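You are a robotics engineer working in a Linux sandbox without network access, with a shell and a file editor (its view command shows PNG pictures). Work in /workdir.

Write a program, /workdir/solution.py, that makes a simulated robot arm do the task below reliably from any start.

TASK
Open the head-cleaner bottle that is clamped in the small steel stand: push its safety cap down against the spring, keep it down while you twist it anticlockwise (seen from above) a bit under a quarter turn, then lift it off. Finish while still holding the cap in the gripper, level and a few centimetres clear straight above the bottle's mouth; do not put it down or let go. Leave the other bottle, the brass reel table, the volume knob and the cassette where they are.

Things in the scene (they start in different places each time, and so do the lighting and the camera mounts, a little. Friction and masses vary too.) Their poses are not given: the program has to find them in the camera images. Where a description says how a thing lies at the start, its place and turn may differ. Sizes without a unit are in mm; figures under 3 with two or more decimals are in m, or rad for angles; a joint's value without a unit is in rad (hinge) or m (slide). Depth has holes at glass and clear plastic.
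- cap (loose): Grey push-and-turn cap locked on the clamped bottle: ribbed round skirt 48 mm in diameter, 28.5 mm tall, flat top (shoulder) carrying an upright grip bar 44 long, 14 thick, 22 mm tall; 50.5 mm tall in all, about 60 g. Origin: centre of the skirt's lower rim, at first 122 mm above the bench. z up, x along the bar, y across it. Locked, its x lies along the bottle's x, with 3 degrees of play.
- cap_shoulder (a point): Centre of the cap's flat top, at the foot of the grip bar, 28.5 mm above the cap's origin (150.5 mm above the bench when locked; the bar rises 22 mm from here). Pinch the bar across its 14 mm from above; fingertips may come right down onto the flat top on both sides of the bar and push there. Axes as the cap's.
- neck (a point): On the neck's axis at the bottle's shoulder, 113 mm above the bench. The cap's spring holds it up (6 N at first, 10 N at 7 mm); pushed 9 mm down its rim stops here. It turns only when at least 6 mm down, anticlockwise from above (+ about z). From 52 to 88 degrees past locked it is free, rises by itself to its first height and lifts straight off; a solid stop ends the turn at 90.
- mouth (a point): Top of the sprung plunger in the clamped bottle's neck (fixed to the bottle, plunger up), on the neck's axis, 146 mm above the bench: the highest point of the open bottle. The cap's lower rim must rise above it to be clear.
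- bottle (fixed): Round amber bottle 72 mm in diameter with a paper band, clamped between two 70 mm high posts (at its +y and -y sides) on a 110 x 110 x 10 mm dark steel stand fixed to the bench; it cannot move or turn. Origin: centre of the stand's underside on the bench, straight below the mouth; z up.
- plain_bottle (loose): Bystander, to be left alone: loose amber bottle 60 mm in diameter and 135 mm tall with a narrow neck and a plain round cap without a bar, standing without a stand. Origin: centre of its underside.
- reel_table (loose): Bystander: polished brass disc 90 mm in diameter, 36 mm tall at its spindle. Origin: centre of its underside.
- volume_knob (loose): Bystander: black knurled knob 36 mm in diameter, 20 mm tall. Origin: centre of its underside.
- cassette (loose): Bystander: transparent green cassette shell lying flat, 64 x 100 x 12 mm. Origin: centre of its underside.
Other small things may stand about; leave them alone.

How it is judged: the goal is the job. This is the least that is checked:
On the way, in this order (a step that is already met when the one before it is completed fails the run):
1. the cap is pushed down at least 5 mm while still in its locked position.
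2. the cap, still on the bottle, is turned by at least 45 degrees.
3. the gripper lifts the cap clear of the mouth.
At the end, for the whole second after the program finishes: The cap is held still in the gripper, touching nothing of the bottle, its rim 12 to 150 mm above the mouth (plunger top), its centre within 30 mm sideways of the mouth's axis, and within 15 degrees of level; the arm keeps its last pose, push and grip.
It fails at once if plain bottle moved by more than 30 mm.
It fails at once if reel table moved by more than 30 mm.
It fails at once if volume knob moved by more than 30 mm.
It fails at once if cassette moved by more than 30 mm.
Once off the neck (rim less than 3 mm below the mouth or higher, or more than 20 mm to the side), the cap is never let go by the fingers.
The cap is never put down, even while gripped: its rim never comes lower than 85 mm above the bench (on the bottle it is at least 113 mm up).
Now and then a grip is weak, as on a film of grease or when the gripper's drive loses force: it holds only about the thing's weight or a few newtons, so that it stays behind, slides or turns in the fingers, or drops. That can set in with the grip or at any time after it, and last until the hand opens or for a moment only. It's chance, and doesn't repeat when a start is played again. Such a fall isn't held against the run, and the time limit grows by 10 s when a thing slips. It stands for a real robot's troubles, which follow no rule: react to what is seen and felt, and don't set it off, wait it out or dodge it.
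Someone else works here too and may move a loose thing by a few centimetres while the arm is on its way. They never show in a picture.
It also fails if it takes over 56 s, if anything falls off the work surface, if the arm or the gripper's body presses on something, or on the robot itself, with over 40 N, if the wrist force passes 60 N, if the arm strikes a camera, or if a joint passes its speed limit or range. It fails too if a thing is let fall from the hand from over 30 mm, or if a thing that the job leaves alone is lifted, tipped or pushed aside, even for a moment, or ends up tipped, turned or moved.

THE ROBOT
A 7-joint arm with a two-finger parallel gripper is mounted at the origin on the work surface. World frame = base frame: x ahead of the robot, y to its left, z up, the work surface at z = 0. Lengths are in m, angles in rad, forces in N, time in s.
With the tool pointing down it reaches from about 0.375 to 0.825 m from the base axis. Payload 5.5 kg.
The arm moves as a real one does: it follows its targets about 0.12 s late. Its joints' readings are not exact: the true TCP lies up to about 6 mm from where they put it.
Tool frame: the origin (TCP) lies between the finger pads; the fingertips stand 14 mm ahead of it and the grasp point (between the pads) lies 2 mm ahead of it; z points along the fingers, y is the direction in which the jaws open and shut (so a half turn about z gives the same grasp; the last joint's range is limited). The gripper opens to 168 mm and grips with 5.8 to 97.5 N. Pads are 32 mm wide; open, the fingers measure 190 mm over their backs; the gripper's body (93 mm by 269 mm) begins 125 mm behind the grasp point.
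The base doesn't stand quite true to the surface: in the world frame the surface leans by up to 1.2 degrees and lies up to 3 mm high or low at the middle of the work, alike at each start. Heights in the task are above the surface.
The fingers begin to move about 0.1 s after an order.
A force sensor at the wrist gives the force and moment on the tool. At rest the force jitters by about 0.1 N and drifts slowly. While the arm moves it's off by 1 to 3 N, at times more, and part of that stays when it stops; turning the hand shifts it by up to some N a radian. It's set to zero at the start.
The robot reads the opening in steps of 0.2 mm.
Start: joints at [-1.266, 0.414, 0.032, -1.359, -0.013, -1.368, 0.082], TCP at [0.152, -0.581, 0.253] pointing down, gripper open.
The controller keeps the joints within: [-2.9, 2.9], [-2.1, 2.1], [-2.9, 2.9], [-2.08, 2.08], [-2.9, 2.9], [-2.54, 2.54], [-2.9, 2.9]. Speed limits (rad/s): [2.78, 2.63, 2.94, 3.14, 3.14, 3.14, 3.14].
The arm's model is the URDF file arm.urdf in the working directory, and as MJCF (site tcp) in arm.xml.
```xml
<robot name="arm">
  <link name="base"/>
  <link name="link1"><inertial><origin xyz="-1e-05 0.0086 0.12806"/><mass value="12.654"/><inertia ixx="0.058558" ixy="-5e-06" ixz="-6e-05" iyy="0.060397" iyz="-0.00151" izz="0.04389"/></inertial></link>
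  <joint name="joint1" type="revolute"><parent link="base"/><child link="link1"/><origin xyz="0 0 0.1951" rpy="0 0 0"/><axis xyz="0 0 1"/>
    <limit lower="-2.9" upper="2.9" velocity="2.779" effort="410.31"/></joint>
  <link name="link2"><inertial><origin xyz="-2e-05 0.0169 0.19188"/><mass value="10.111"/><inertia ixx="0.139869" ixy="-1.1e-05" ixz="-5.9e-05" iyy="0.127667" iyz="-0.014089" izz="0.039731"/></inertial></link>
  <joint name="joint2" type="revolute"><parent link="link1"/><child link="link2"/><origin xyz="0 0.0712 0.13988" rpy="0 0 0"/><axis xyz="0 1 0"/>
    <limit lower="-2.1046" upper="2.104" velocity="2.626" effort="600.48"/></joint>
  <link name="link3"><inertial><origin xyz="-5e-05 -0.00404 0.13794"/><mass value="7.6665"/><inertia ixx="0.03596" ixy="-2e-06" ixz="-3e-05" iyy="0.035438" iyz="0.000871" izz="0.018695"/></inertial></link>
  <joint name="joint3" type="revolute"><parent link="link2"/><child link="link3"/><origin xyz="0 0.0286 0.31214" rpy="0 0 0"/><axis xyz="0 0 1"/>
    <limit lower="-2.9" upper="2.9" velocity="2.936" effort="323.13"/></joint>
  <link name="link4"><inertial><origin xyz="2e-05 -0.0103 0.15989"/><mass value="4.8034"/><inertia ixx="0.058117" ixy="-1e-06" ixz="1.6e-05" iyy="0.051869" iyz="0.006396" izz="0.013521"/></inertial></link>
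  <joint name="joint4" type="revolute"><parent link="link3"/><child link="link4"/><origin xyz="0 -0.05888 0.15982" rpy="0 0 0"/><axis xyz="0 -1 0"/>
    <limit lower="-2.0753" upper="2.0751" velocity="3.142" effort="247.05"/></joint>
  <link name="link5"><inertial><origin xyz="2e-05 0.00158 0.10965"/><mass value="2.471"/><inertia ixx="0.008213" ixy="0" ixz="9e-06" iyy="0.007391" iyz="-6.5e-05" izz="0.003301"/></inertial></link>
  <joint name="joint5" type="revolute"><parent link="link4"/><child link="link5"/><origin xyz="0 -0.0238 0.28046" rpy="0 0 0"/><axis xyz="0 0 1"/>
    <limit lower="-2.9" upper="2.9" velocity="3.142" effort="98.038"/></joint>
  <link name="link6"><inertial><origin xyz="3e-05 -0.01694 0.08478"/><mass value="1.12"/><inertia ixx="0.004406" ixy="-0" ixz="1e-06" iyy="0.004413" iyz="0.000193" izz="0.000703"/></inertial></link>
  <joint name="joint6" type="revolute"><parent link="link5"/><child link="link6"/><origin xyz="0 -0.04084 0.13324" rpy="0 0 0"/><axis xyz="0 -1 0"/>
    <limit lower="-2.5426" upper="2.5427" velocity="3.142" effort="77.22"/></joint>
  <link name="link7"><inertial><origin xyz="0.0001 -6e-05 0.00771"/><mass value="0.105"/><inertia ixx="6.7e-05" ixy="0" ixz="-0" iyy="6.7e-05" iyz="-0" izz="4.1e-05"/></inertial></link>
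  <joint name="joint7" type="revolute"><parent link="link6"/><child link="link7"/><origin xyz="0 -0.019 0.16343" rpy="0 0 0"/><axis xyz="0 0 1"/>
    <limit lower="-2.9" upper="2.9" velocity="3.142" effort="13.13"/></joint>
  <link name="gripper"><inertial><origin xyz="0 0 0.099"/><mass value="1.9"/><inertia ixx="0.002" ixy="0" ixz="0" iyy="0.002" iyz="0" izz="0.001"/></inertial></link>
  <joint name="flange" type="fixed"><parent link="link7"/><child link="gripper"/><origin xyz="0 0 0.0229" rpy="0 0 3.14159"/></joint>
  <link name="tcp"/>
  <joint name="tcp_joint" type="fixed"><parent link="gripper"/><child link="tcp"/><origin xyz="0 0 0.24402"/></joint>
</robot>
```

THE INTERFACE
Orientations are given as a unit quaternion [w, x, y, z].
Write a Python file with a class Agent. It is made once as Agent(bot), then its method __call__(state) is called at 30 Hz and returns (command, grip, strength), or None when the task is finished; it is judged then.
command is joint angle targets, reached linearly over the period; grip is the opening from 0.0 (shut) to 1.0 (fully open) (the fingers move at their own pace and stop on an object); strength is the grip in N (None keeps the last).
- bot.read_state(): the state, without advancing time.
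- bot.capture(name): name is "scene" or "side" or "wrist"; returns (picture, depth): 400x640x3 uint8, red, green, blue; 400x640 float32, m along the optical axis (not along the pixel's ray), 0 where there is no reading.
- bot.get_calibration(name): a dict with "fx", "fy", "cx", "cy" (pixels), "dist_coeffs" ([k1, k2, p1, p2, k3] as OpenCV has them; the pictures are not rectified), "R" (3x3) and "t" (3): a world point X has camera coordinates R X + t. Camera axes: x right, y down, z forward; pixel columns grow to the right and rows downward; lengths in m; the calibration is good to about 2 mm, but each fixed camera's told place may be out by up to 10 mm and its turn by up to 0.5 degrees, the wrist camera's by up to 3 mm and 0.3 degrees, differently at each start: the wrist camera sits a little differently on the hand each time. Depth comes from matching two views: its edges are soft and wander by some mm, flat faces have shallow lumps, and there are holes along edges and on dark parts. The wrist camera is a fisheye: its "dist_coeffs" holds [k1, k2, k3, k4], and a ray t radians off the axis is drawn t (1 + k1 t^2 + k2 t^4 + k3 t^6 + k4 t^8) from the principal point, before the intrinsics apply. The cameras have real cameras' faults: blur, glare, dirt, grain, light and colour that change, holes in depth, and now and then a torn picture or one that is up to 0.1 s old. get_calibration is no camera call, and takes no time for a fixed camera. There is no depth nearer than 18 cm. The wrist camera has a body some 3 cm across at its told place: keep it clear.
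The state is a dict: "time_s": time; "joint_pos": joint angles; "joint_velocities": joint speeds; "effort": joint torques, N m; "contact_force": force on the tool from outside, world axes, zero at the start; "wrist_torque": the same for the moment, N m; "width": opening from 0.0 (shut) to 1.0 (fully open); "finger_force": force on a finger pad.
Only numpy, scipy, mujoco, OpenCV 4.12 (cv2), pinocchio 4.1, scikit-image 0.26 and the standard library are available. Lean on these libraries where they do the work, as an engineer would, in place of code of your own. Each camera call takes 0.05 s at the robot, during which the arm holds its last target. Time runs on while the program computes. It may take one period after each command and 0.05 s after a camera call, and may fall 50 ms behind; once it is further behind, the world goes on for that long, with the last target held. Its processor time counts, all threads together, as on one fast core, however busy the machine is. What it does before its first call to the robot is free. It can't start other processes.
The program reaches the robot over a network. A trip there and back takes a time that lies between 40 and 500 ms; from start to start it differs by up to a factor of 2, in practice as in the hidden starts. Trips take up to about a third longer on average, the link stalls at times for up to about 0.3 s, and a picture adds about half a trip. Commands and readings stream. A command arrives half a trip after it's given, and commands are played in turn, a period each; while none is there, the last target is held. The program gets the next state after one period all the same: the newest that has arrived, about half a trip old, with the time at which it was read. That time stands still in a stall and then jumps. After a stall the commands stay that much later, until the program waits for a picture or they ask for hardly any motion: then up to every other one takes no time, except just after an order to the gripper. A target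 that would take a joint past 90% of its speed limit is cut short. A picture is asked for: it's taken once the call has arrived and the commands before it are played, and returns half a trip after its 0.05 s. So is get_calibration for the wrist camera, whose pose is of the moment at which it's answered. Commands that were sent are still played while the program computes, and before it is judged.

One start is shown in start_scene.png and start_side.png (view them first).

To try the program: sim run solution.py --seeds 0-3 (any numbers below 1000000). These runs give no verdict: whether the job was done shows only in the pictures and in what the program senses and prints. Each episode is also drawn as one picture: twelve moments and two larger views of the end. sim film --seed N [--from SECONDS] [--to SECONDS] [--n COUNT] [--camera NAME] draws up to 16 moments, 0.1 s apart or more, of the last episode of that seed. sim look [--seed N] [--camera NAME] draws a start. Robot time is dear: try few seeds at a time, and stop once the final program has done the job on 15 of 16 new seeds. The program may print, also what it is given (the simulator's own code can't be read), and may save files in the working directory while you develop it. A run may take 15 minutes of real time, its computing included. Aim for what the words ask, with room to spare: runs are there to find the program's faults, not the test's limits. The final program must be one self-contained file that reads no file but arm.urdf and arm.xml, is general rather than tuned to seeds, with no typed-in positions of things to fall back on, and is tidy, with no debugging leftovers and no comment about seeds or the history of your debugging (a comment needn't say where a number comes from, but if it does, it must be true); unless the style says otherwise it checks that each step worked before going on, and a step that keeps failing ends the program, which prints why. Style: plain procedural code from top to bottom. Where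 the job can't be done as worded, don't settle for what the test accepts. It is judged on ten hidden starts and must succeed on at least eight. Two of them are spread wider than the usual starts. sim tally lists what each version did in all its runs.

View /workdir/start_scene.png

View /workdir/start_side.png

```bash
cd /workdir; ls -la; cat arm.xml; sim --help; sim run --help; sim film --help; sim look --help; nproc
```

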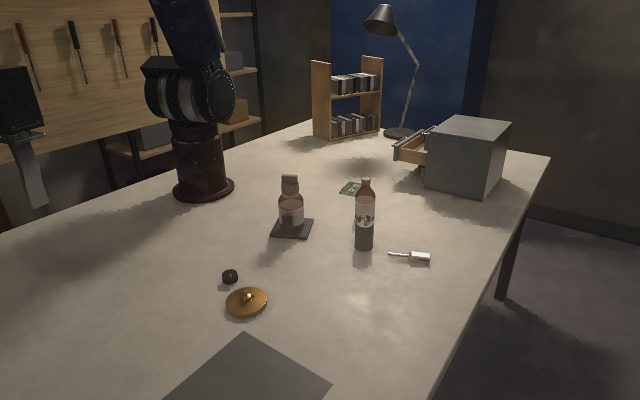

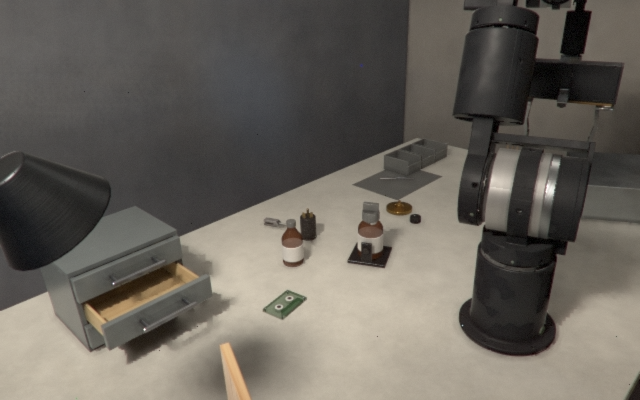

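```text
total 628
drwxr-xr-x  3 agent agent   4096 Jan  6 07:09 .
drwxr-xr-x 23 root  root    4096 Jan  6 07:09 ..
-rw-r--r--  1 agent agent   3487 Jan  1  1970 arm.urdf
-rw-r--r--  1 agent agent   2422 Jan  1  1970 arm.xml
drwxr-xr-x  2 agent agent   4096 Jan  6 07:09 pics
-rw-r--r--  1 agent agent 310240 Jan  1  1970 start_scene.png
-rw-r--r--  1 agent agent 307326 Jan  1  1970 start_side.png
<mujoco model="arm">
  <compiler angle="radian" eulerseq="XYZ"/>
  <worldbody>
    <body name="link1" pos="0 0 0.1951" euler="0 0 0">
      <joint name="joint1" axis="0 0 1" range="-2.9 2.9" armature="19.9"/>
      <inertial pos="-1e-05 0.0086 0.12806" mass="12.654" fullinertia="0.058558 0.060397 0.04389 -5e-06 -6e-05 -0.00151"/>
      <body name="link2" pos="0 0.0712 0.13988" euler="0 0 0">
        <joint name="joint2" axis="0 1 0" range="-2.1046 2.104" armature="34.1"/>
        <inertial pos="-2e-05 0.0169 0.19188" mass="10.111" fullinertia="0.139869 0.127667 0.039731 -1.1e-05 -5.9e-05 -0.014089"/>
        <body name="link3" pos="0 0.0286 0.31214" euler="0 0 0">
          <joint name="joint3" axis="0 0 1" range="-2.9 2.9" armature="11.5"/>
          <inertial pos="-5e-05 -0.00404 0.13794" mass="7.6665" fullinertia="0.03596 0.035438 0.018695 -2e-06 -3e-05 0.000871"/>
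          <body name="link4" pos="0 -0.05888 0.15982" euler="0 0 0">
            <joint name="joint4" axis="0 -1 0" range="-2.0753 2.0751" armature="6.62"/>
            <inertial pos="2e-05 -0.0103 0.15989" mass="4.8034" fullinertia="0.058117 0.051869 0.013521 -1e-06 1.6e-05 0.006396"/>
            <body name="link5" pos="0 -0.0238 0.28046" euler="0 0 0">
              <joint name="joint5" axis="0 0 1" range="-2.9 2.9" armature="0.701"/>
              <inertial pos="2e-05 0.00158 0.10965" mass="2.471" fullinertia="0.008213 0.007391 0.003301 0 9e-06 -6.5e-05"/>
              <body name="link6" pos="0 -0.04084 0.13324" euler="0 0 0">
                <joint name="joint6" axis="0 -1 0" range="-2.5426 2.5427" armature="0.467"/>
                <inertial pos="3e-05 -0.01694 0.08478" mass="1.12" fullinertia="0.004406 0.004413 0.000703 -0 1e-06 0.000193"/>
                <body name="link7" pos="0 -0.019 0.16343" euler="0 0 0">
                  <joint name="joint7" axis="0 0 1" range="-2.9 2.9" armature="0.0969"/>
                  <inertial pos="0.0001 -6e-05 0.00771" mass="0.105" fullinertia="6.7e-05 6.7e-05 4.1e-05 0 -0 -0"/>
                  <body name="gripper" pos="0 0 0.0229" euler="0 0 3.14159">
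                    <inertial pos="0 0 0.099" mass="1.9" diaginertia="0.002 0.002 0.001"/>
                    <site name="tcp" pos="0 0 0.24402"/>
                  </body>
                </body>
              </body>
            </body>
          </body>
        </body>
      </body>
    </body>
  </worldbody>
</mujoco>usage: sim [-h] {run,look,film,tally} ...

positional arguments:
  {run,look,film,tally}

options:
  -h, --help            show this help message and exit
usage: sim run [-h] [--seeds SEEDS] [--film] program

positional arguments:
  program

options:
  -h, --help     show this help message and exit
  --seeds SEEDS
  --film
usage: sim film [-h] [--seed SEED] [--from START] [--to STOP] [--n N]
                [--camera CAMERA]

options:
  -h, --help       show this help message and exit
  --seed SEED
  --from START
  --to STOP
  --n N
  --camera CAMERA
usage: sim look [-h] [--seed SEED] [--camera CAMERA]

options:
  -h, --help       show this help message and exit
  --seed SEED
  --camera CAMERA
4
```

```bash
cd /workdir; for s in 1 2 3; do sim look --seed $s; done; sim look --seed 1 --camera wrist; ls pics
cat > probe0.py <<'E'
import numpy as np, pickle, time
class Agent:
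    def __init__(s,bot):
        s.bot=bot
    def __call__(s,st):
        b=s.bot; out={'st':st}
        print(st)
        for n in ['scene','side','wrist']:
            t=b.read_state()['time_s']
            out[n]=(b.capture(n),b.get_calibration(n))
            print(n,t,b.read_state()['time_s'],out[n][1])
        import os
        k=len([f for f in os.listdir('/workdir/data') if f.startswith('p0')])
        pickle.dump(out,open(f'/workdir/data/p0_{k}.pkl','wb'))
        return None
E
mkdir -p data; sim run probe0.py --seeds 0-1; ls data
```

```text
picture: /workdir/pics/look_1.png
picture: /workdir/pics/look_2.png
picture: /workdir/pics/look_3.png
picture: /workdir/pics/look_4.png
look_1.png
look_2.png
look_3.png
look_4.png
seed 0: ran (2.42 s)
  peaks (forces smoothed over 0.04 s; joint_speed as a share of its limit): {'wrist_N': 0.08, 'joint_speed': 0.0}
  printed:
    {'time_s': 0.0, 'joint_pos': array([-1.26552086,  0.41455807,  0.03219096, -1.35974691, -0.01312515,
           -1.36845073,  0.08153924]), 'joint_velocities': array([-3.74819512e-03, -1.53318384e-03, -3.11355776e-03, -9.47818334e-05,
            1.67410782e-03,  5.68323495e-03,  4.61274080e-04]), 'effort': array([-2.89310520e-02, -9.05515199e+01, -3.71348120e+00,  2.89658019e+01,
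           -2.15405126e+00, -4.45025379e-02,  4.87564197e-03]), 'contact_force': array([0., 0., 0.]), 'wrist_torque': array([-0.00224682, -0.00145333, -0.00337958]), 'finger_force': 0.0, 'width': 0.9996719942748091}
    scene 0.0 0.225 {'fx': 386.4222222222222, 'fy': 386.5611111111111, 'cx': 321.1, 'cy': 199.57777777777778, 'dist_coeffs': array([ 8.700e-03, -5.664e-02, -3.500e-04,  8.000e-05,  3.764e-02]), 'R': array([[ 0.83300076,  0.55326957,  0.00158512],
           [ 0.25475017, -0.38100461, -0.88878447],
           [-0.49113347,  0.74076195, -0.45832264]]), 't': array([-0.4581172 , -0.03697994,  1.3900844 ])}
    side 0.225 0.5417 {'fx': 507.1111111111111, 'fy': 507.1111111111111, 'cx': 324.72222222222223, 'cy': 212.83333333333334, 'dist_coeffs': array([-0.0007,  0.    ,  0.    ,  0.    ,  0.    ]), 'R': array([[-0.70788083, -0.7061114 ,  0.0176469 ],
           [-0.31464097,  0.2928644 , -0.90290171],
           [ 0.63238104, -0.64469926, -0.42948467]]), 't': array([0.38926033, 0.262772  , 1.17814895])}
    wrist 0.5417 1.0333 {'fx': 247.42800000000003, 'fy': 247.496, 'cx': 318.264, 'cy': 201.052, 'dist_coeffs': array([-2.369e-02,  2.620e-03, -2.030e-03,  9.000e-05]), 'R': array([[-0.9674524 , -0.25305119,  0.00097254],
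           [-0.24565754,  0.94009384,  0.23638094],
           [-0.06073075,  0.2284484 , -0.97165997]]), 't': array([-0.01830127,  0.55198943,  0.62393005])}
seed 1: ran (2.44 s)
  peaks (forces smoothed over 0.04 s; joint_speed as a share of its limit): {'wrist_N': 0.08, 'joint_speed': 0.0}
  printed:
    {'time_s': 0.0, 'joint_pos': array([-1.26549568,  0.41458114,  0.03215584, -1.35977197, -0.01311804,
           -1.36838413,  0.08148947]), 'joint_velocities': array([-0.00320656, -0.00015763,  0.00395308,  0.00310948,  0.00213905,
            0.00287174,  0.00152243]), 'effort': array([-2.82197227e-02, -9.05462269e+01, -3.71093668e+00,  2.89721026e+01,
           -2.14933636e+00, -4.24696683e-02,  4.79276836e-03]), 'contact_force': array([0., 0., 0.]), 'wrist_torque': array([ 0.003335  , -0.00763034,  0.00225751]), 'finger_force': 0.0, 'width': 0.9996719942748091}
    scene 0.0 0.2333 {'fx': 386.4222222222222, 'fy': 386.5611111111111, 'cx': 321.1, 'cy': 199.57777777777778, 'dist_coeffs': array([ 8.700e-03, -5.664e-02, -3.500e-04,  8.000e-05,  3.764e-02]), 'R': array([[ 0.83717178,  0.54684836,  0.0100135 ],
           [ 0.24048837, -0.3515975 , -0.90473452],
           [-0.49123187,  0.75982634, -0.42585817]]), 't': array([-0.46507496, -0.03516947,  1.38566789])}
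    side 0.2333 0.5333 {'fx': 507.1111111111111, 'fy': 507.1111111111111, 'cx': 324.72222222222223, 'cy': 212.83333333333334, 'dist_coeffs': array([-0.0007,  0.    ,  0.    ,  0.    ,  0.    ]), 'R': array([[-0.72307122, -0.69055233, -0.01747847],
           [-0.28763021,  0.32398714, -0.90127753],
           [ 0.6280421 , -0.64666051, -0.43288949]]), 't': array([0.40400788, 0.25090054, 1.19657788])}
    wrist 0.5333 1.0583 {'fx': 247.42800000000003, 'fy': 247.496, 'cx': 318.264, 'cy': 201.052, 'dist_coeffs': array([-2.369e-02,  2.620e-03, -2.030e-03,  9.000e-05]), 'R': array([[-0.96745246, -0.25305096,  0.00097275],
           [-0.24565727,  0.94009392,  0.2363809 ],
           [-0.06073089,  0.22844832, -0.97165998]]), 't': array([-0.01829971,  0.55198935,  0.62393129])}
2 run
p0_0.pkl
p0_1.pkl
```

```bash
cd /workdir; cat > v.py <<'E'
import pickle,cv2,numpy as np
d=pickle.load(open('data/p0_0.pkl','rb'))
rows=[]
for n in ['scene','side','wrist']:
    (im,z),c=d[n]
    zz=cv2.applyColorMap(np.clip(z/2*255,0,255).astype('u1'),cv2.COLORMAP_TURBO); zz[z==0]=0
    rows.append(np.hstack([im[...,::-1],zz]))
    print(n,-c['R'].T@c['t'])
cv2.imwrite('pics/a.png',np.vstack(rows))
ims=[cv2.imread(f'pics/look_{i}.png') for i in (1,2,3,4)]
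print([i.shape for i in ims])
E
python3 v.py
```

View /workdir/pics/a.png

View /workdir/pics/look_1.png

View /workdir/pics/look_2.png

View /workdir/pics/look_3.png

```text
scene [ 1.07848971 -0.81090698  0.56293599]
side [-0.38720823  0.97147969  0.75117845]
wrist [ 0.155788   -0.66608864  0.47578713]
[(400, 640, 3), (400, 640, 3), (400, 640, 3), (400, 640, 3)]
```

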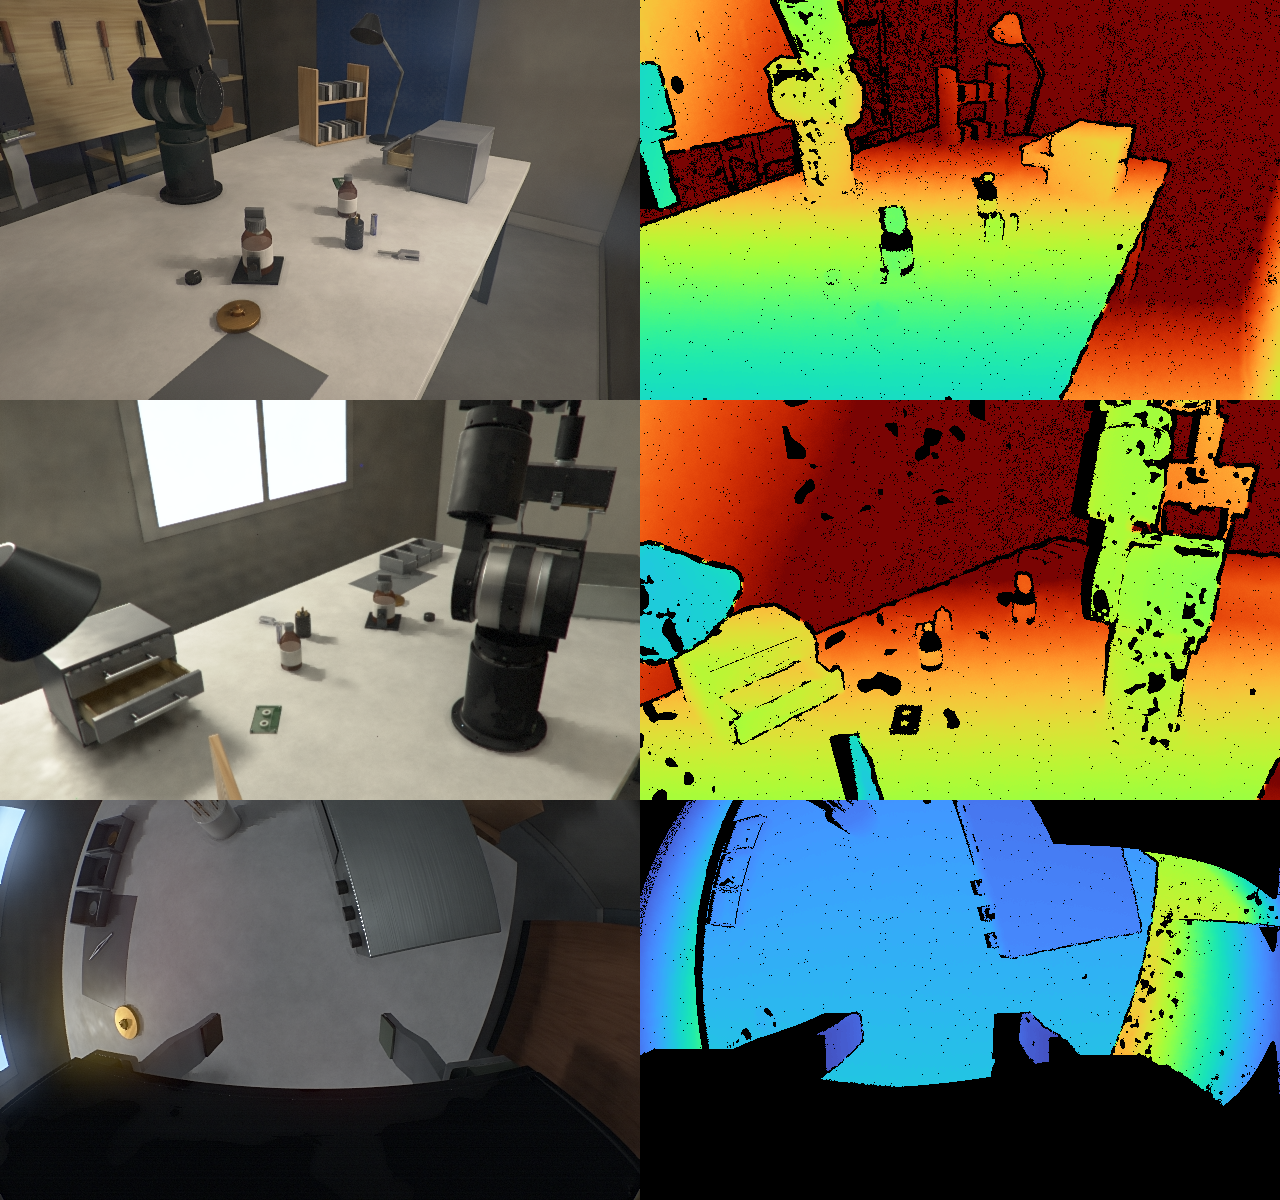

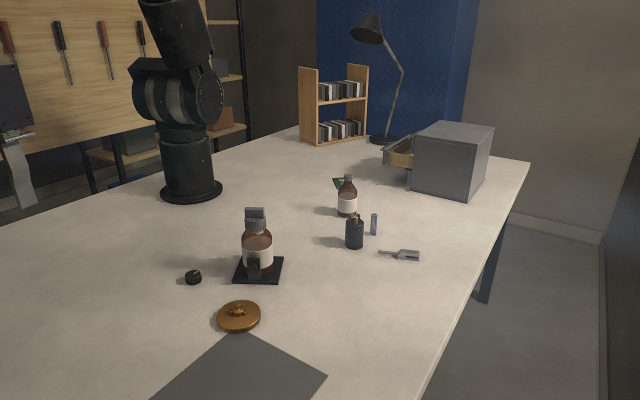

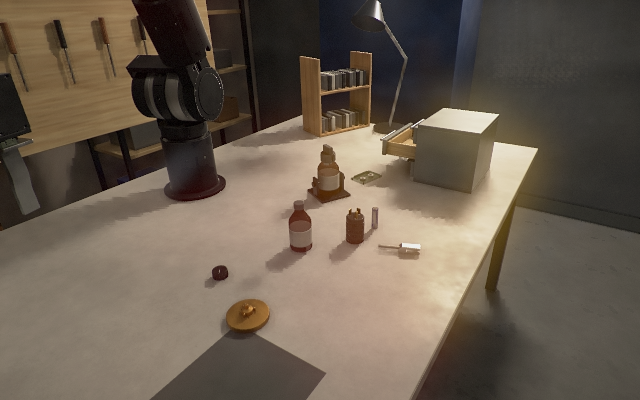

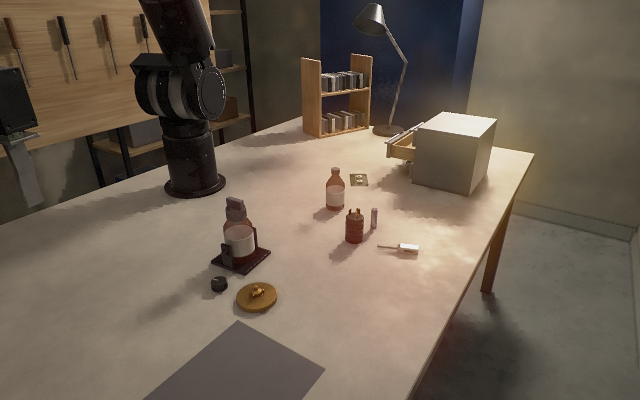

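```bash
cd /workdir; cat > lib.py <<'E'
import numpy as np, cv2, mujoco
M=mujoco.MjModel.from_xml_path('/workdir/arm.xml'); D=mujoco.MjData(M)
def fk(q):
    D.qpos[:]=q; mujoco.mj_kinematics(M,D); return D.site_xpos[0].copy(), D.site_xmat[0].reshape(3,3).copy()
def rays(c,fish):
    K=np.array([[c['fx'],0,c['cx']],[0,c['fy'],c['cy']],[0,0,1]])
    uv=np.stack(np.meshgrid(np.arange(640.),np.arange(400.)),-1).reshape(-1,1,2)
    xy=cv2.fisheye.undistortPoints(uv,K,np.array(c['dist_coeffs'])) if fish else cv2.undistortPoints(uv,K,np.array(c['dist_coeffs']))
    return np.concatenate([xy.reshape(400,640,2),np.ones((400,640,1))],-1)
def cloud(z,c,fish):
    return (rays(c,fish)*z[...,None]-c['t'])@c['R']
E
cat > v.py <<'E'
import pickle
from lib import *
np.set_printoptions(precision=4,suppress=True)
rows=[]
for k in (0,1):
  d=pickle.load(open(f'data/p0_{k}.pkl','rb'))
  row=[]
  for n in ['scene','side']:
    (im,z),c=d[n]
    P=cloud(z,c,False)[z>0]
    m=(P[:,0]>.25)&(P[:,0]<.8)&(abs(P[:,1])<.4)&(abs(P[:,2])<.03)
    Q=P[m]
    for _ in range(4):
        co=np.linalg.lstsq(np.c_[Q[:,:2],np.ones(len(Q))],Q[:,2],rcond=None)[0]; r=Q[:,2]-np.c_[Q[:,:2],np.ones(len(Q))]@co; Q=Q[abs(r)<2*r.std()]
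    print(n,co,co@[.55,0,1],r.std())
    h=P[:,2]-np.c_[P[:,:2],np.ones(len(P))]@co
    H=np.zeros((700,500)); i=((P[:,1]+1)/.003).astype(int); j=((P[:,0]+.3)/.003).astype(int)
    ok=(i>=0)&(i<700)&(j>=0)&(j<500)&(h>-.02)
    np.maximum.at(H,(i[ok],j[ok]),h[ok]+.02)
    row.append(cv2.applyColorMap(np.clip(H/.32*255,0,255).astype('u1'),cv2.COLORMAP_TURBO)[::-1])
    m=(h>.125)&(h<.19)&(P[:,0]>.25)&(abs(P[:,1])<.3)&(P[:,0]<.7)
    print(m.sum(),np.percentile(h[m],[50,90,99]),np.median(P[m],0))
  rows.append(np.hstack(row))
  p,R=fk(d['st']['joint_pos']); (im,z),c=d['wrist']
  print(p,R); print('cam in tool',R.T@(-c['R'].T@c['t']-p)); print(R.T@c['R'].T)
cv2.imwrite('pics/a.png',np.vstack(rows))
E
python3 v.py; python3 -c "import matplotlib"
```

View /workdir/pics/a.png

```text
scene [ 0.0074 -0.0029 -0.0062] -0.0021244042595812383 0.0017639889755026456
460 [0.1489 0.1676 0.1718] [ 0.5332 -0.2423  0.1473]
side [ 0.0007 -0.0093 -0.0062] -0.005837520746002629 0.0023943850160417935
212 [0.1444 0.1617 0.1661] [ 0.511  -0.2175  0.1406]
[ 0.1518 -0.5802  0.252 ] [[ 0.2531 -0.9674 -0.0002]
 [-0.9674 -0.2531  0.0009]
 [-0.0009 -0.     -1.    ]]
cam in tool [ 0.0839  0.0179 -0.2239]
[[-0.0001 -0.9719 -0.2355]
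 [ 1.     -0.0003  0.001 ]
 [-0.001  -0.2355  0.9719]]
scene [-0.0017 -0.0013  0.012 ] 0.011001118020399204 0.0016761035385275708
322 [0.1443 0.1655 0.172 ] [0.5409 0.0097 0.1553]
side [-0.0038 -0.005  -0.0178] -0.019838737305171772 0.00256155193788707
232 [0.1463 0.1632 0.1723] [0.5224 0.032  0.1264]
[ 0.1518 -0.5802  0.252 ] [[ 0.2531 -0.9674 -0.0002]
 [-0.9674 -0.2531  0.0009]
 [-0.001  -0.     -1.    ]]
cam in tool [ 0.0839  0.0179 -0.2239]
[[-0.     -0.9719 -0.2354]
 [ 1.     -0.0003  0.001 ]
 [-0.001  -0.2354  0.9719]]
Traceback (most recent call last):
  File "<string>", line 1, in <module>
    import matplotlib
ModuleNotFoundError: No module named 'matplotlib'
```

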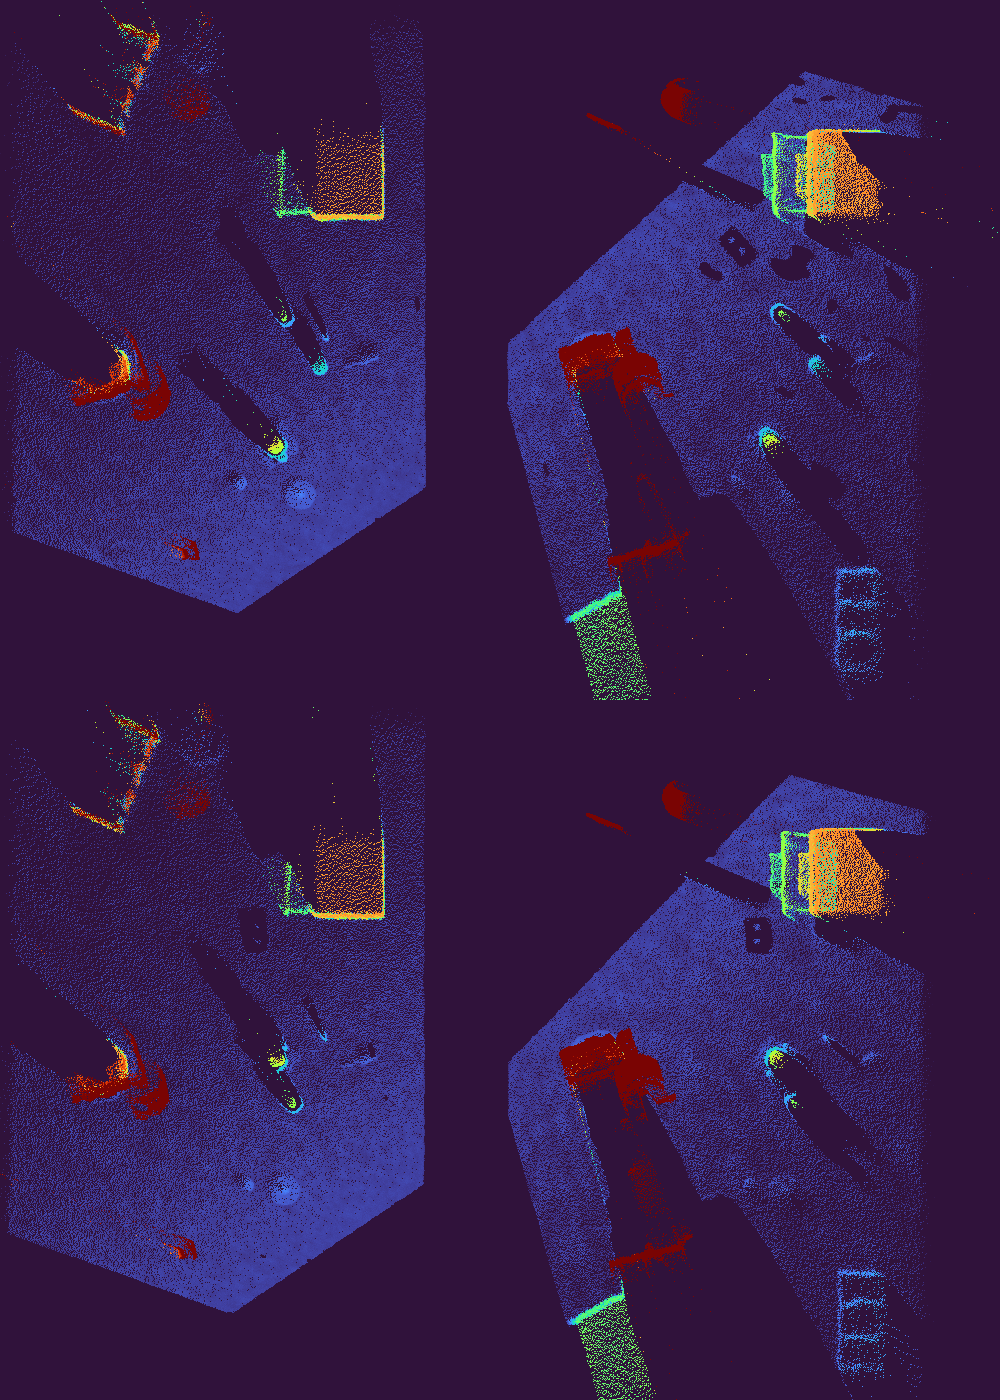

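```bash
cd /workdir; cat > base.py <<'E'
import numpy as np, cv2, mujoco, pickle, os, time
from scipy import ndimage
from scipy.spatial.transform import Rotation
DT=1/30
MODEL=mujoco.MjModel.from_xml_path('arm.xml'); DATA=mujoco.MjData(MODEL)
def fk(q):
    DATA.qpos[:]=q; mujoco.mj_kinematics(MODEL,DATA); return DATA.site_xpos[0].copy(), DATA.site_xmat[0].reshape(3,3).copy()
def down(yaw):
    return Rotation.from_euler('z',yaw).as_matrix()@np.diag([1.,-1,-1])
def ik(p,R,q):
    q=q.copy(); J=np.zeros((6,7)); free=[0,1,3,4,5,6]
    for _ in range(30):
        pp,RR=fk(q); e=np.r_[p-pp,Rotation.from_matrix(R@RR.T).as_rotvec()]
        if np.abs(e).max()<1e-6: break
        mujoco.mj_comPos(MODEL,DATA); mujoco.mj_jacSite(MODEL,DATA,J[:3],J[3:],0)
        d=np.linalg.solve(J[:,free],e); q[free]+=d*min(1,.4/np.abs(d).max())
    return q
RAYS={}
def cloud(name,z,c):
    if name not in RAYS:
        K=np.array([[c['fx'],0,c['cx']],[0,c['fy'],c['cy']],[0,0,1]])
        uv=np.stack(np.meshgrid(np.arange(640.),np.arange(400.)),-1).reshape(-1,1,2)
        xy=(cv2.fisheye if name=='wrist' else cv2).undistortPoints(uv,K,np.array(c['dist_coeffs']))
        RAYS[name]=np.concatenate([xy.reshape(400,640,2),np.ones((400,640,1))],-1)
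    return (RAYS[name]*z[...,None]-c['t'])@c['R']
def coarse(name,z,c):
    P=cloud(name,z,c)[z>0]
    r=np.hypot(P[:,0],P[:,1]); P=P[(r>.25)&(r<.95)&(P[:,0]>0)]
    Q=P[abs(P[:,2])<.04][::5]
    for _ in range(4):
        A=np.c_[Q[:,:2],np.ones(len(Q))]; co=np.linalg.lstsq(A,Q[:,2],rcond=None)[0]; e=Q[:,2]-A@co; Q=Q[abs(e)<2*e.std()]
    h=P[:,2]-P[:,:2]@co[:2]-co[2]
    P=P[(h>.14)&(h<.3)]; h=h[(h>.14)&(h<.3)]
    ij=((P[:,:2]+1)/.015).astype(int); G=np.zeros((140,140),bool); G[ij[:,0],ij[:,1]]=1
    L,n=ndimage.label(G,np.ones((3,3))); l=L[ij[:,0],ij[:,1]]; out=[]
    for k in range(1,n+1):
        m=l==k
        if m.sum()<15: continue
        top=np.percentile(h[m],95); ctr=np.median(P[m],0); sp=np.percentile(np.linalg.norm(P[m,:2]-ctr[:2],axis=1),80)
        print(name,m.sum(),ctr.round(3),round(top,3),round(sp,3))
        if abs(top-.17)<.018 and sp<.035: out.append((m.sum(),ctr))
    return out
class S: pass
def movej(s,q,T):
    q0=s.q.copy(); n=max(1,int(T/DT))
    for i in range(1,n+1):
        u=i/n; s.q=q0+(q-q0)*(u**3*(10-15*u+6*u*u)); yield
def movel(s,p,yaw,T):
    p0,y0=s.p.copy(),s.yaw; n=max(1,int(T/DT))
    for i in range(1,n+1):
        u=i/n; u=u*u*(3-2*u); s.p=p0+(p-p0)*u; s.yaw=y0+(yaw-y0)*u; s.q=ik(s.p,down(s.yaw),s.q); yield
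def wait(T):
    for _ in range(int(T/DT)): yield
class Agent:
    def __init__(a,bot):
        a.s=s=S(); s.bot=bot; s.st=bot.read_state(); s.q=s.st['joint_pos'].copy(); s.grip=1.; s.force=20.; s.log=[]; s.pics=[]; s.tag=''
        s.p,R=fk(s.q); s.yaw=np.arctan2(R[1,0],R[0,0]); a.g=run(s)
    def __call__(a,st):
        s=a.s; s.st=st
        try: next(a.g)
        except StopIteration:
            pickle.dump((s.log,s.pics),open(f'/workdir/data/{NAME}_{s.key}.pkl','wb')); print('saved',s.key); return None
        s.log.append((st,s.q.copy(),s.grip,s.force,s.tag)); return s.q,s.grip,s.force
def snap(s,name):
    im,z=s.bot.capture(name); c=s.bot.get_calibration(name); s.pics.append((name,im,z,c,s.bot.read_state(),s.tag)); return im,z,c
E
cat base.py > probe1.py; cat >> probe1.py <<'E'
NAME='p1'
def run(s):
    im,z,c=snap(s,'scene'); s.key=int(abs(c['t'][0])*1e5)
    a=coarse('scene',z,c); im,z,c=snap(s,'side'); b=coarse('side',z,c)
    p=np.mean([max(x,key=lambda t:t[0])[1] for x in (a,b) if x],0); p[2]=.26; yaw=np.arctan2(p[1],p[0])
    s.grip=.3
    yield from movej(s,ik(p,down(yaw),s.q),2.5); s.p=p; s.yaw=yaw
    for z,dy in [(.26,0),(.215,0),(.215,1.57),(.215,0),(.215,-1.57)]:
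        yield from movel(s,np.r_[p[:2],z],yaw+dy,1.3); yield from wait(.5); snap(s,'wrist'); print(s.q.round(2))
    snap(s,'wrist')
E
sim run probe1.py --seeds 2-4
```

```text
seed 2: ran (16.08 s, 0.05 s of it while the program computed)
  peaks (forces smoothed over 0.04 s; joint_speed as a share of its limit): {'wrist_N': 2.02, 'joint_speed': 0.57}
  printed:
    scene 684 [0.069 0.787 0.235] 0.283 0.097
    scene 540 [ 0.244 -0.557  0.269] 0.298 0.013
    scene 118 [0.441 0.205 0.152] 0.169 0.018
    scene 1868 [0.725 0.46  0.192] 0.211 0.095
    side 41 [0.061 0.731 0.276] 0.299 0.011
    side 27 [ 0.084 -0.597  0.28 ] 0.298 0.043
    side 167 [0.442 0.225 0.145] 0.168 0.019
    side 4514 [0.655 0.574 0.191] 0.213 0.1
    [ 0.51  0.18  0.03 -1.65 -0.01 -1.31  0.09]
    [ 0.51  0.21  0.03 -1.73 -0.01 -1.2   0.09]
    [ 0.51  0.21  0.03 -1.73 -0.01 -1.2  -1.48]
    [ 0.51  0.21  0.03 -1.73 -0.01 -1.2   0.09]
    [ 0.51  0.21  0.03 -1.73 -0.01 -1.2   1.66]
    saved 45594
seed 3: ran (16.03 s, 0.06 s of it while the program computed)
  peaks (forces smoothed over 0.04 s; joint_speed as a share of its limit): {'wrist_N': 0.98, 'joint_speed': 0.57}
  printed:
    scene 667 [0.072 0.794 0.22 ] 0.283 0.099
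    scene 515 [ 0.246 -0.561  0.266] 0.297 0.013
    scene 259 [ 0.464 -0.241  0.146] 0.168 0.019
    scene 1859 [0.723 0.459 0.181] 0.213 0.095
    side 21 [0.048 0.731 0.284] 0.299 0.008
    side 29 [0.079 0.782 0.271] 0.282 0.008
    side 135 [ 0.456 -0.225  0.163] 0.166 0.019
    side 5136 [0.643 0.573 0.194] 0.211 0.109
    [-0.41  0.23  0.03 -1.59 -0.01 -1.32  0.09]
    [-0.41  0.26  0.03 -1.67 -0.01 -1.21  0.09]
    [-0.41  0.26  0.03 -1.67 -0.01 -1.21 -1.48]
    [-0.41  0.26  0.03 -1.67 -0.01 -1.21  0.09]
    [-0.41  0.26  0.03 -1.67 -0.01 -1.21  1.66]
    saved 45441
seed 4: ran (17.33 s, 0.05 s of it while the program computed)
  peaks (forces smoothed over 0.04 s; joint_speed as a share of its limit): {'wrist_N': 2.67, 'joint_speed': 0.57}
  printed:
    scene 706 [0.071 0.792 0.237] 0.282 0.104
    scene 552 [ 0.246 -0.563  0.28 ] 0.297 0.013
    scene 1974 [0.724 0.454 0.195] 0.211 0.099
    scene 152 [0.622 0.232 0.157] 0.169 0.019
    side 27 [ 0.248 -0.558  0.273] 0.297 0.021
    side 5458 [0.645 0.571 0.18 ] 0.212 0.108
    side 148 [0.618 0.248 0.135] 0.17 0.017
    [ 0.42  0.56  0.03 -1.12 -0.02 -1.46  0.08]
    [ 0.41  0.57  0.03 -1.21 -0.02 -1.36  0.08]
    [ 0.41  0.57  0.03 -1.21 -0.02 -1.36 -1.49]
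    [ 0.41  0.57  0.03 -1.21 -0.02 -1.36  0.08]
    [ 0.41  0.57  0.03 -1.21 -0.02 -1.36  1.65]
    saved 44596
seed 2 drawn, picture: /workdir/pics/film_5_2.png
seed 3 drawn, picture: /workdir/pics/film_5_3.png
seed 4 drawn, picture: /workdir/pics/film_5_4.png
3 run
```

```bash
cd /workdir; cat > v.py <<'E'
import pickle,glob
from base import *
np.set_printoptions(precision=4,suppress=True)
rows=[]
for f in sorted(glob.glob('data/p1_*')):
  log,pics=pickle.load(open(f,'rb')); r1=[];r2=[]
  for name,im,z,c,st,tag in pics[2:7]:
    P=cloud(name,z,c); p,R=fk(st['joint_pos'])
    m=(z>0)&(np.linalg.norm(P[...,:2]-p[:2],axis=-1)<.05)&(P[...,2]>.14)&(P[...,2]<.185)
    v,u=[int(np.median(a)) for a in np.nonzero(m)]
    print(np.median(P[m],0),np.percentile(P[m][:,2],90),R.T@(-c['R'].T@c['t']-p))
    sl=np.s_[v-45:v+45,u-45:u+45]
    zz=cv2.applyColorMap(np.clip((P[...,2]-.11)/.08*255,0,255).astype('u1'),cv2.COLORMAP_TURBO); zz[z==0]=0
    r1.append(cv2.resize(im[sl][...,::-1],None,fx=3,fy=3,interpolation=cv2.INTER_CUBIC)); r2.append(cv2.resize(zz[sl],None,fx=3,fy=3,interpolation=0))
  rows+=[np.hstack(r1),np.hstack(r2)]
cv2.imwrite('pics/a.png',np.vstack(rows)); cv2.imwrite('pics/b.png',cv2.resize(pics[3][1][...,::-1],None,fx=2,fy=2))
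E
python3 v.py
```

View /workdir/pics/a.png

View /workdir/pics/b.png

```text
[0.6291 0.2376 0.1497] 0.16932061212692237 [ 0.084   0.0179 -0.2235]
[0.6311 0.2398 0.1564] 0.16915328379857844 [ 0.084   0.0179 -0.2234]
[0.6205 0.2431 0.1488] 0.16911927733884435 [ 0.0839  0.0179 -0.2235]
[0.6309 0.2396 0.1566] 0.1691292663157686 [ 0.084   0.0179 -0.2234]
[0.625  0.2288 0.1494] 0.16915777509209554 [ 0.0839  0.0179 -0.2234]
[ 0.4597 -0.2413  0.1514] 0.17235547620849473 [ 0.084   0.0179 -0.2235]
[ 0.4624 -0.2401  0.1518] 0.17279467398304138 [ 0.084   0.0178 -0.2234]
[ 0.4556 -0.2315  0.1553] 0.17291309220562506 [ 0.0839  0.0179 -0.2234]
[ 0.4623 -0.2396  0.1518] 0.172830306256769 [ 0.084   0.0179 -0.2234]
[ 0.4551 -0.2432  0.1541] 0.1729513756851709 [ 0.0839  0.0179 -0.2234]
[0.4426 0.2059 0.1531] 0.168382559300069 [ 0.0839  0.0179 -0.2234]
[0.4404 0.2081 0.1476] 0.16800163218831984 [ 0.0839  0.0179 -0.2234]
[0.438  0.2065 0.1538] 0.16835374715053927 [ 0.084   0.0179 -0.2234]
[0.4403 0.2079 0.1479] 0.1680719211513608 [ 0.0839  0.0179 -0.2234]
[0.4378 0.1976 0.1474] 0.1684576441243522 [ 0.084   0.0179 -0.2234]
```

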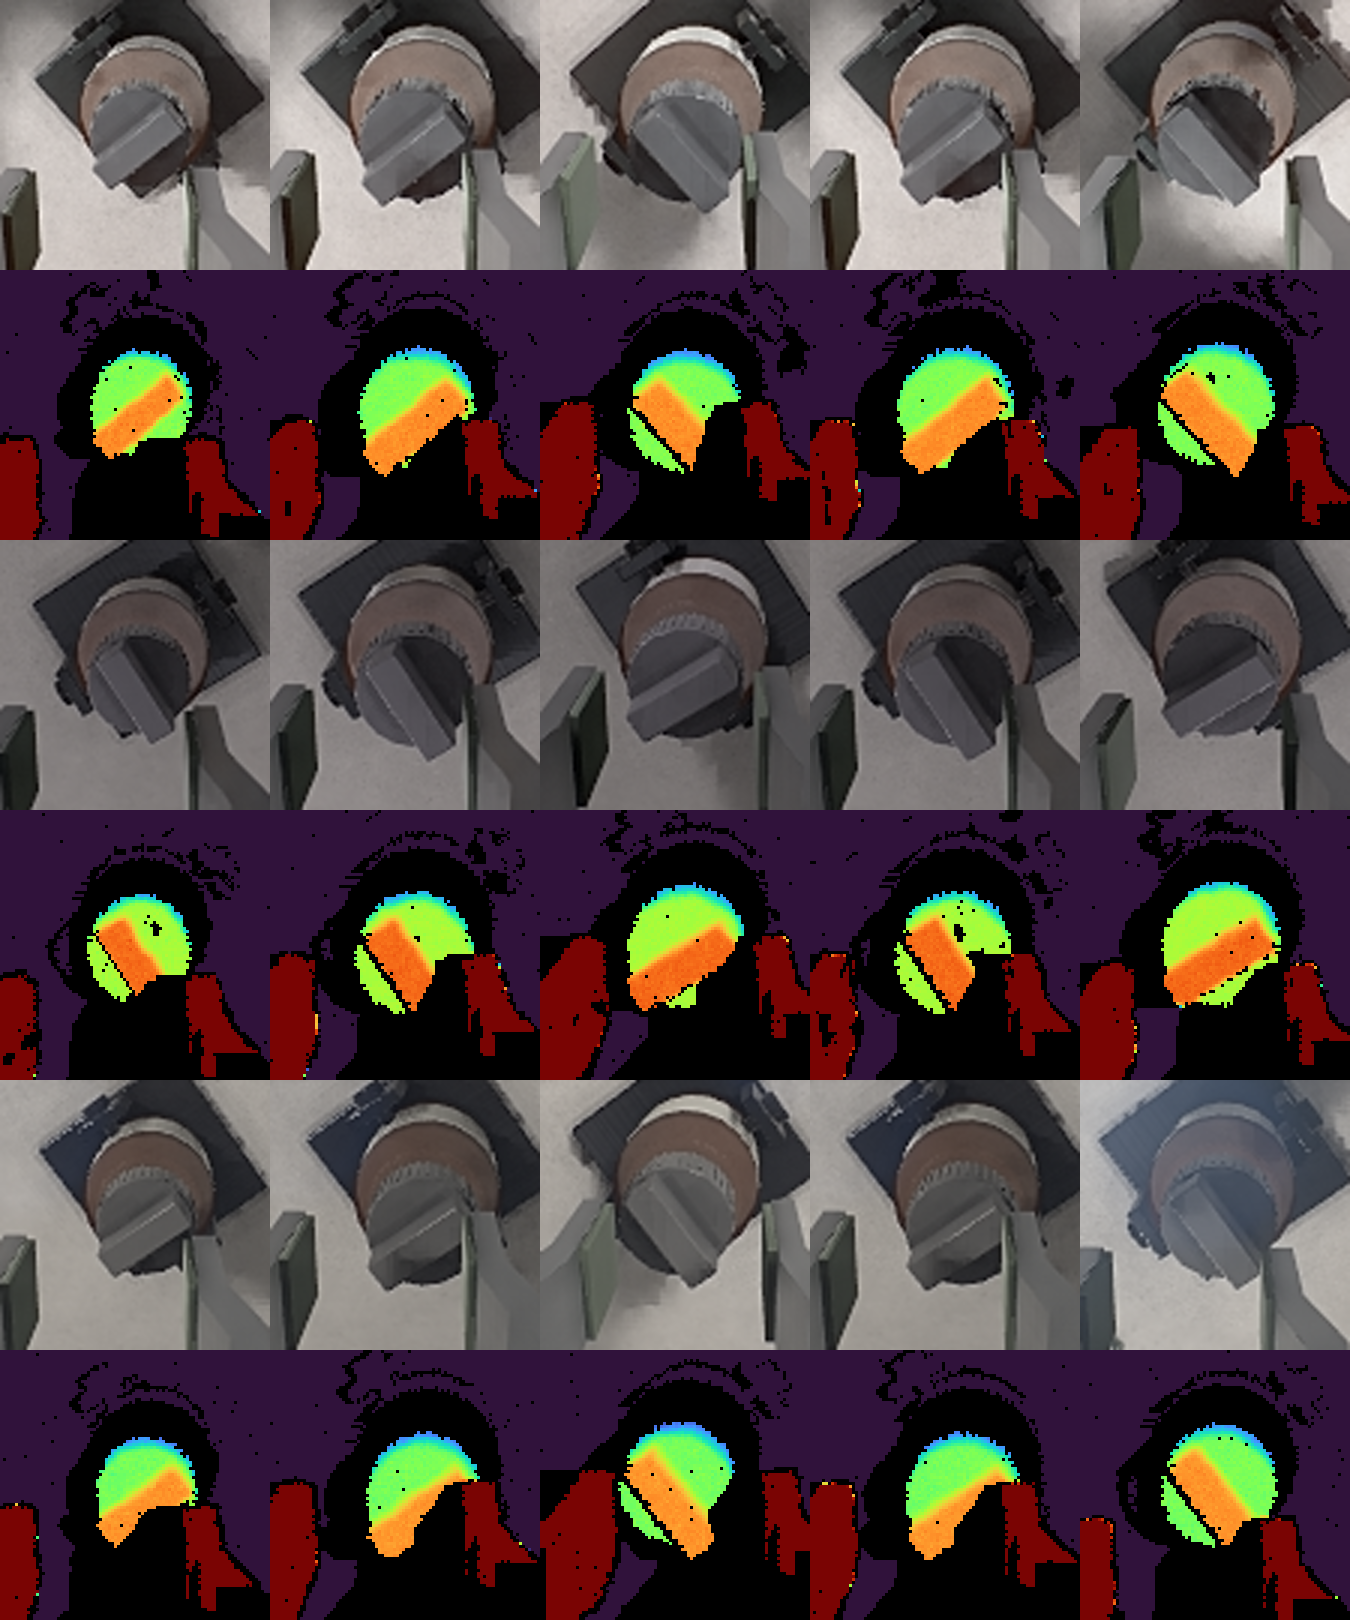

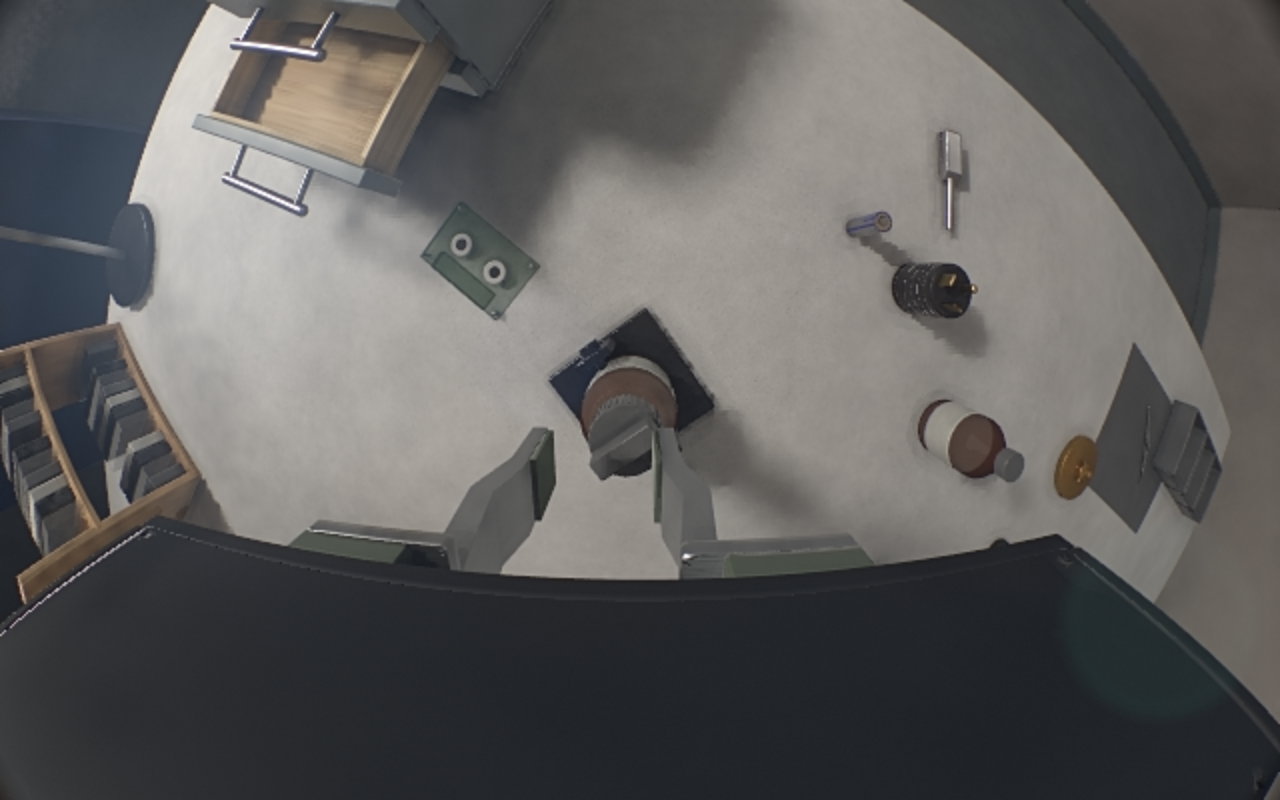

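```bash
cd /workdir; cat > fine.py <<'E'
def fine(z,c,guess):
    P=cloud('wrist',z,c); o=-c['R'].T@c['t']
    near=(z>0)&(np.linalg.norm(P[...,:2]-guess[:2],axis=-1)<.05)&(abs(P[...,2]-guess[2])<.03)
    top=np.percentile(P[near][:,2],92)
    m=near&(abs(P[...,2]-top)<.005); top=np.median(P[m][:,2])
    m=near&(abs(P[...,2]-top)<.005)
    m=cv2.morphologyEx(m.astype('u1'),cv2.MORPH_CLOSE,np.ones((3,3),'u1'))
    L,n=ndimage.label(m); m=L==np.argmax(np.bincount(L.ravel())[1:])+1; m=ndimage.binary_fill_holes(m)
    r=RAYS['wrist'][m]@c['R']; X=(o+r*((top-o[2])/r[:,2])[:,None])[:,:2]
    ctr=X.mean(0); w,v=np.linalg.eigh(np.cov(X.T)); yaw=np.arctan2(v[1,1],v[0,1])
    sh=near&(abs(P[...,2]-top+.022)<.004)
    print('fine',ctr.round(4),round(top,4),round(np.degrees(yaw)%180,1),(np.sqrt(12*w)*1e3).round(1),m.sum(),round(np.median(P[sh][:,2]),4),sh.sum())
    return np.r_[ctr,top],yaw
E
cat base.py fine.py > probe2.py; cat >> probe2.py <<'E'
NAME='p2'
def run(s):
    im,z,c=snap(s,'scene'); s.key=int(abs(c['t'][0])*1e5)
    a=coarse('scene',z,c); im,z,c=snap(s,'side'); b=coarse('side',z,c)
    p=np.mean([max(x,key=lambda t:t[0])[1] for x in (a,b) if x],0); p[2]=.225; yaw=np.arctan2(p[1],p[0])
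    s.grip=.7
    yield from movej(s,ik(p+[0,0,.03],down(yaw),s.q),2.5); s.p=p+[0,0,.03]; s.yaw=yaw
    yield from wait(.3); im,z,c=snap(s,'wrist'); g,by=fine(z,c,np.r_[p[:2],.17])
    gy=yaw+(by-yaw+2.1)%np.pi-2.1
    oy=np.clip(gy+(np.pi if gy<yaw else -np.pi),yaw-2.7,yaw+2.7)
    E=[]
    for y in (oy,gy):
        yield from movel(s,g+[0,0,.035],y,.5+abs(y-s.yaw)*.6); yield from wait(.4)
        for _ in range(2):
            im,z,c=snap(s,'wrist'); e,ey=fine(z,c,g)
        E.append((e,y,ey))
    A=np.vstack([np.hstack([np.eye(2),down(y)[:2,:2]]) for e,y,_ in E]); x=np.linalg.solve(A,np.r_[E[0][0][:2],E[1][0][:2]])
    print(x, np.degrees([gy,oy]), fk(s.st['joint_pos'])[0]-s.p)
    g=np.r_[x[:2],E[1][0][2]]; gy=gy+(E[1][2]-gy+np.pi/2)%np.pi-np.pi/2
    s.grip=.022/.168; s.tag='pre'
    yield from movel(s,g+[0,0,.02],gy,1.5); snap(s,'wrist')
    yield from movel(s,g+[0,0,0],gy,1); yield from wait(.4)
    f0=s.st['contact_force'].copy(); s.tag='touch'
    while s.st['contact_force'][2]-f0[2]<3 and s.p[2]>g[2]-.02:
        s.p[2]-=.005*DT; s.q=ik(s.p,down(s.yaw),s.q); yield
    s.tag='close'; s.grip=0; s.force=40; yield from wait(1.2); snap(s,'wrist'); s.tag='push'
    while s.st['contact_force'][2]-f0[2]<16 and s.p[2]>g[2]-.03:
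        s.p[2]-=.003*DT; s.q=ik(s.p,down(s.yaw),s.q); yield
    s.tag='hold'; yield from wait(.6)
    yield from movel(s,s.p+[0,0,.002],gy,.5); yield from wait(.5); s.tag='twist'
    yield from movel(s,s.p,gy+np.radians(72),3); yield from wait(.5); s.tag='lift'
    yield from movel(s,s.p+[0,0,.012],s.yaw,1.5)
    if abs(s.st['contact_force'][2]-f0[2])<8: yield from movel(s,s.p+[0,0,.05],s.yaw,3)
    yield from wait(.5); snap(s,'wrist'); snap(s,'scene')
E
cat > dump.py <<'E'
import sys,pickle
from base import *
log,pics=pickle.load(open(sys.argv[1],'rb')); k=int(sys.argv[2]); t0=float(sys.argv[3]) if len(sys.argv)>3 else 0;t1=float(sys.argv[4]) if len(sys.argv)>4 else 99
np.set_printoptions(precision=2,suppress=True,linewidth=200,floatmode='fixed')
ref=fk(log[-1][1])[0]*[1,1,0]
for st,q,g,f,tag in log[::k]:
    if not t0<=st['time_s']<=t1: continue
    p,R=fk(q); pm,Rm=fk(st['joint_pos'])
    print(f"{st['time_s']:.2f} {tag:6s} c",(p-ref)*1e3,'m',(pm-ref)*1e3,f"y {np.degrees(np.arctan2(R[1,0],R[0,0])):.1f} {np.degrees(np.arctan2(Rm[1,0],Rm[0,0])):.1f} F",st['contact_force'],'T',st['wrist_torque'],f"w {st['width']*168:.1f} ff {st['finger_force']:.1f}")
E
sim run probe2.py --seeds 2-3 | grep -v -e scene -e side
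```

```text
seed 2: ran (32.62 s)
  peaks (forces smoothed over 0.04 s; joint_speed as a share of its limit): {'wrist_N': 38.21, 'joint_speed': 0.63}
  printed:
    fine [0.4363 0.201 ] 0.1675 150.7 [14.1 42.6] 335 0.1458 409
    fine [0.4384 0.2018] 0.1676 151.6 [13.5 42.7] 449 0.1458 632
    fine [0.4375 0.2026] 0.1677 151.9 [13.2 42.9] 445 0.146 636
    fine [0.4366 0.2016] 0.1678 151.8 [13.  42.1] 432 0.146 639
    fine [0.4364 0.2019] 0.1679 151.9 [13.1 42.8] 439 0.146 643
    [ 4.36937161e-01  2.02246864e-01 -3.13796636e-04  5.67728171e-04] [-29.32034709 150.67965291] [-2.11359912e-05  7.03954564e-05 -3.58601334e-06]
    saved 45594
seed 3: ran (32.72 s)
  peaks (forces smoothed over 0.04 s; joint_speed as a share of its limit): {'wrist_N': 27.6, 'joint_speed': 0.63}
  printed:
    fine [ 0.4564 -0.2369] 0.1722 4.7 [13.3 42.3] 325 0.1505 472
    fine [ 0.4534 -0.2386] 0.1722 4.3 [13.  42.8] 441 0.1504 666
    fine [ 0.4539 -0.2384] 0.1725 5.4 [13.3 43.3] 460 0.1506 655
    fine [ 0.4567 -0.2371] 0.1726 5.2 [13.4 43.2] 458 0.1507 651
    fine [ 0.4568 -0.2371] 0.1726 5.1 [13.  42.5] 443 0.1507 659
    [ 0.45537295 -0.23774862  0.00149095 -0.00048802] [   4.68483803 -175.31516197] [-3.79588442e-06  2.21942974e-05 -1.59803666e-05]
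    saved 45441
seed 2 drawn, picture: /workdir/pics/film_7_2.png
seed 3 drawn, picture: /workdir/pics/film_7_3.png
2 run
```

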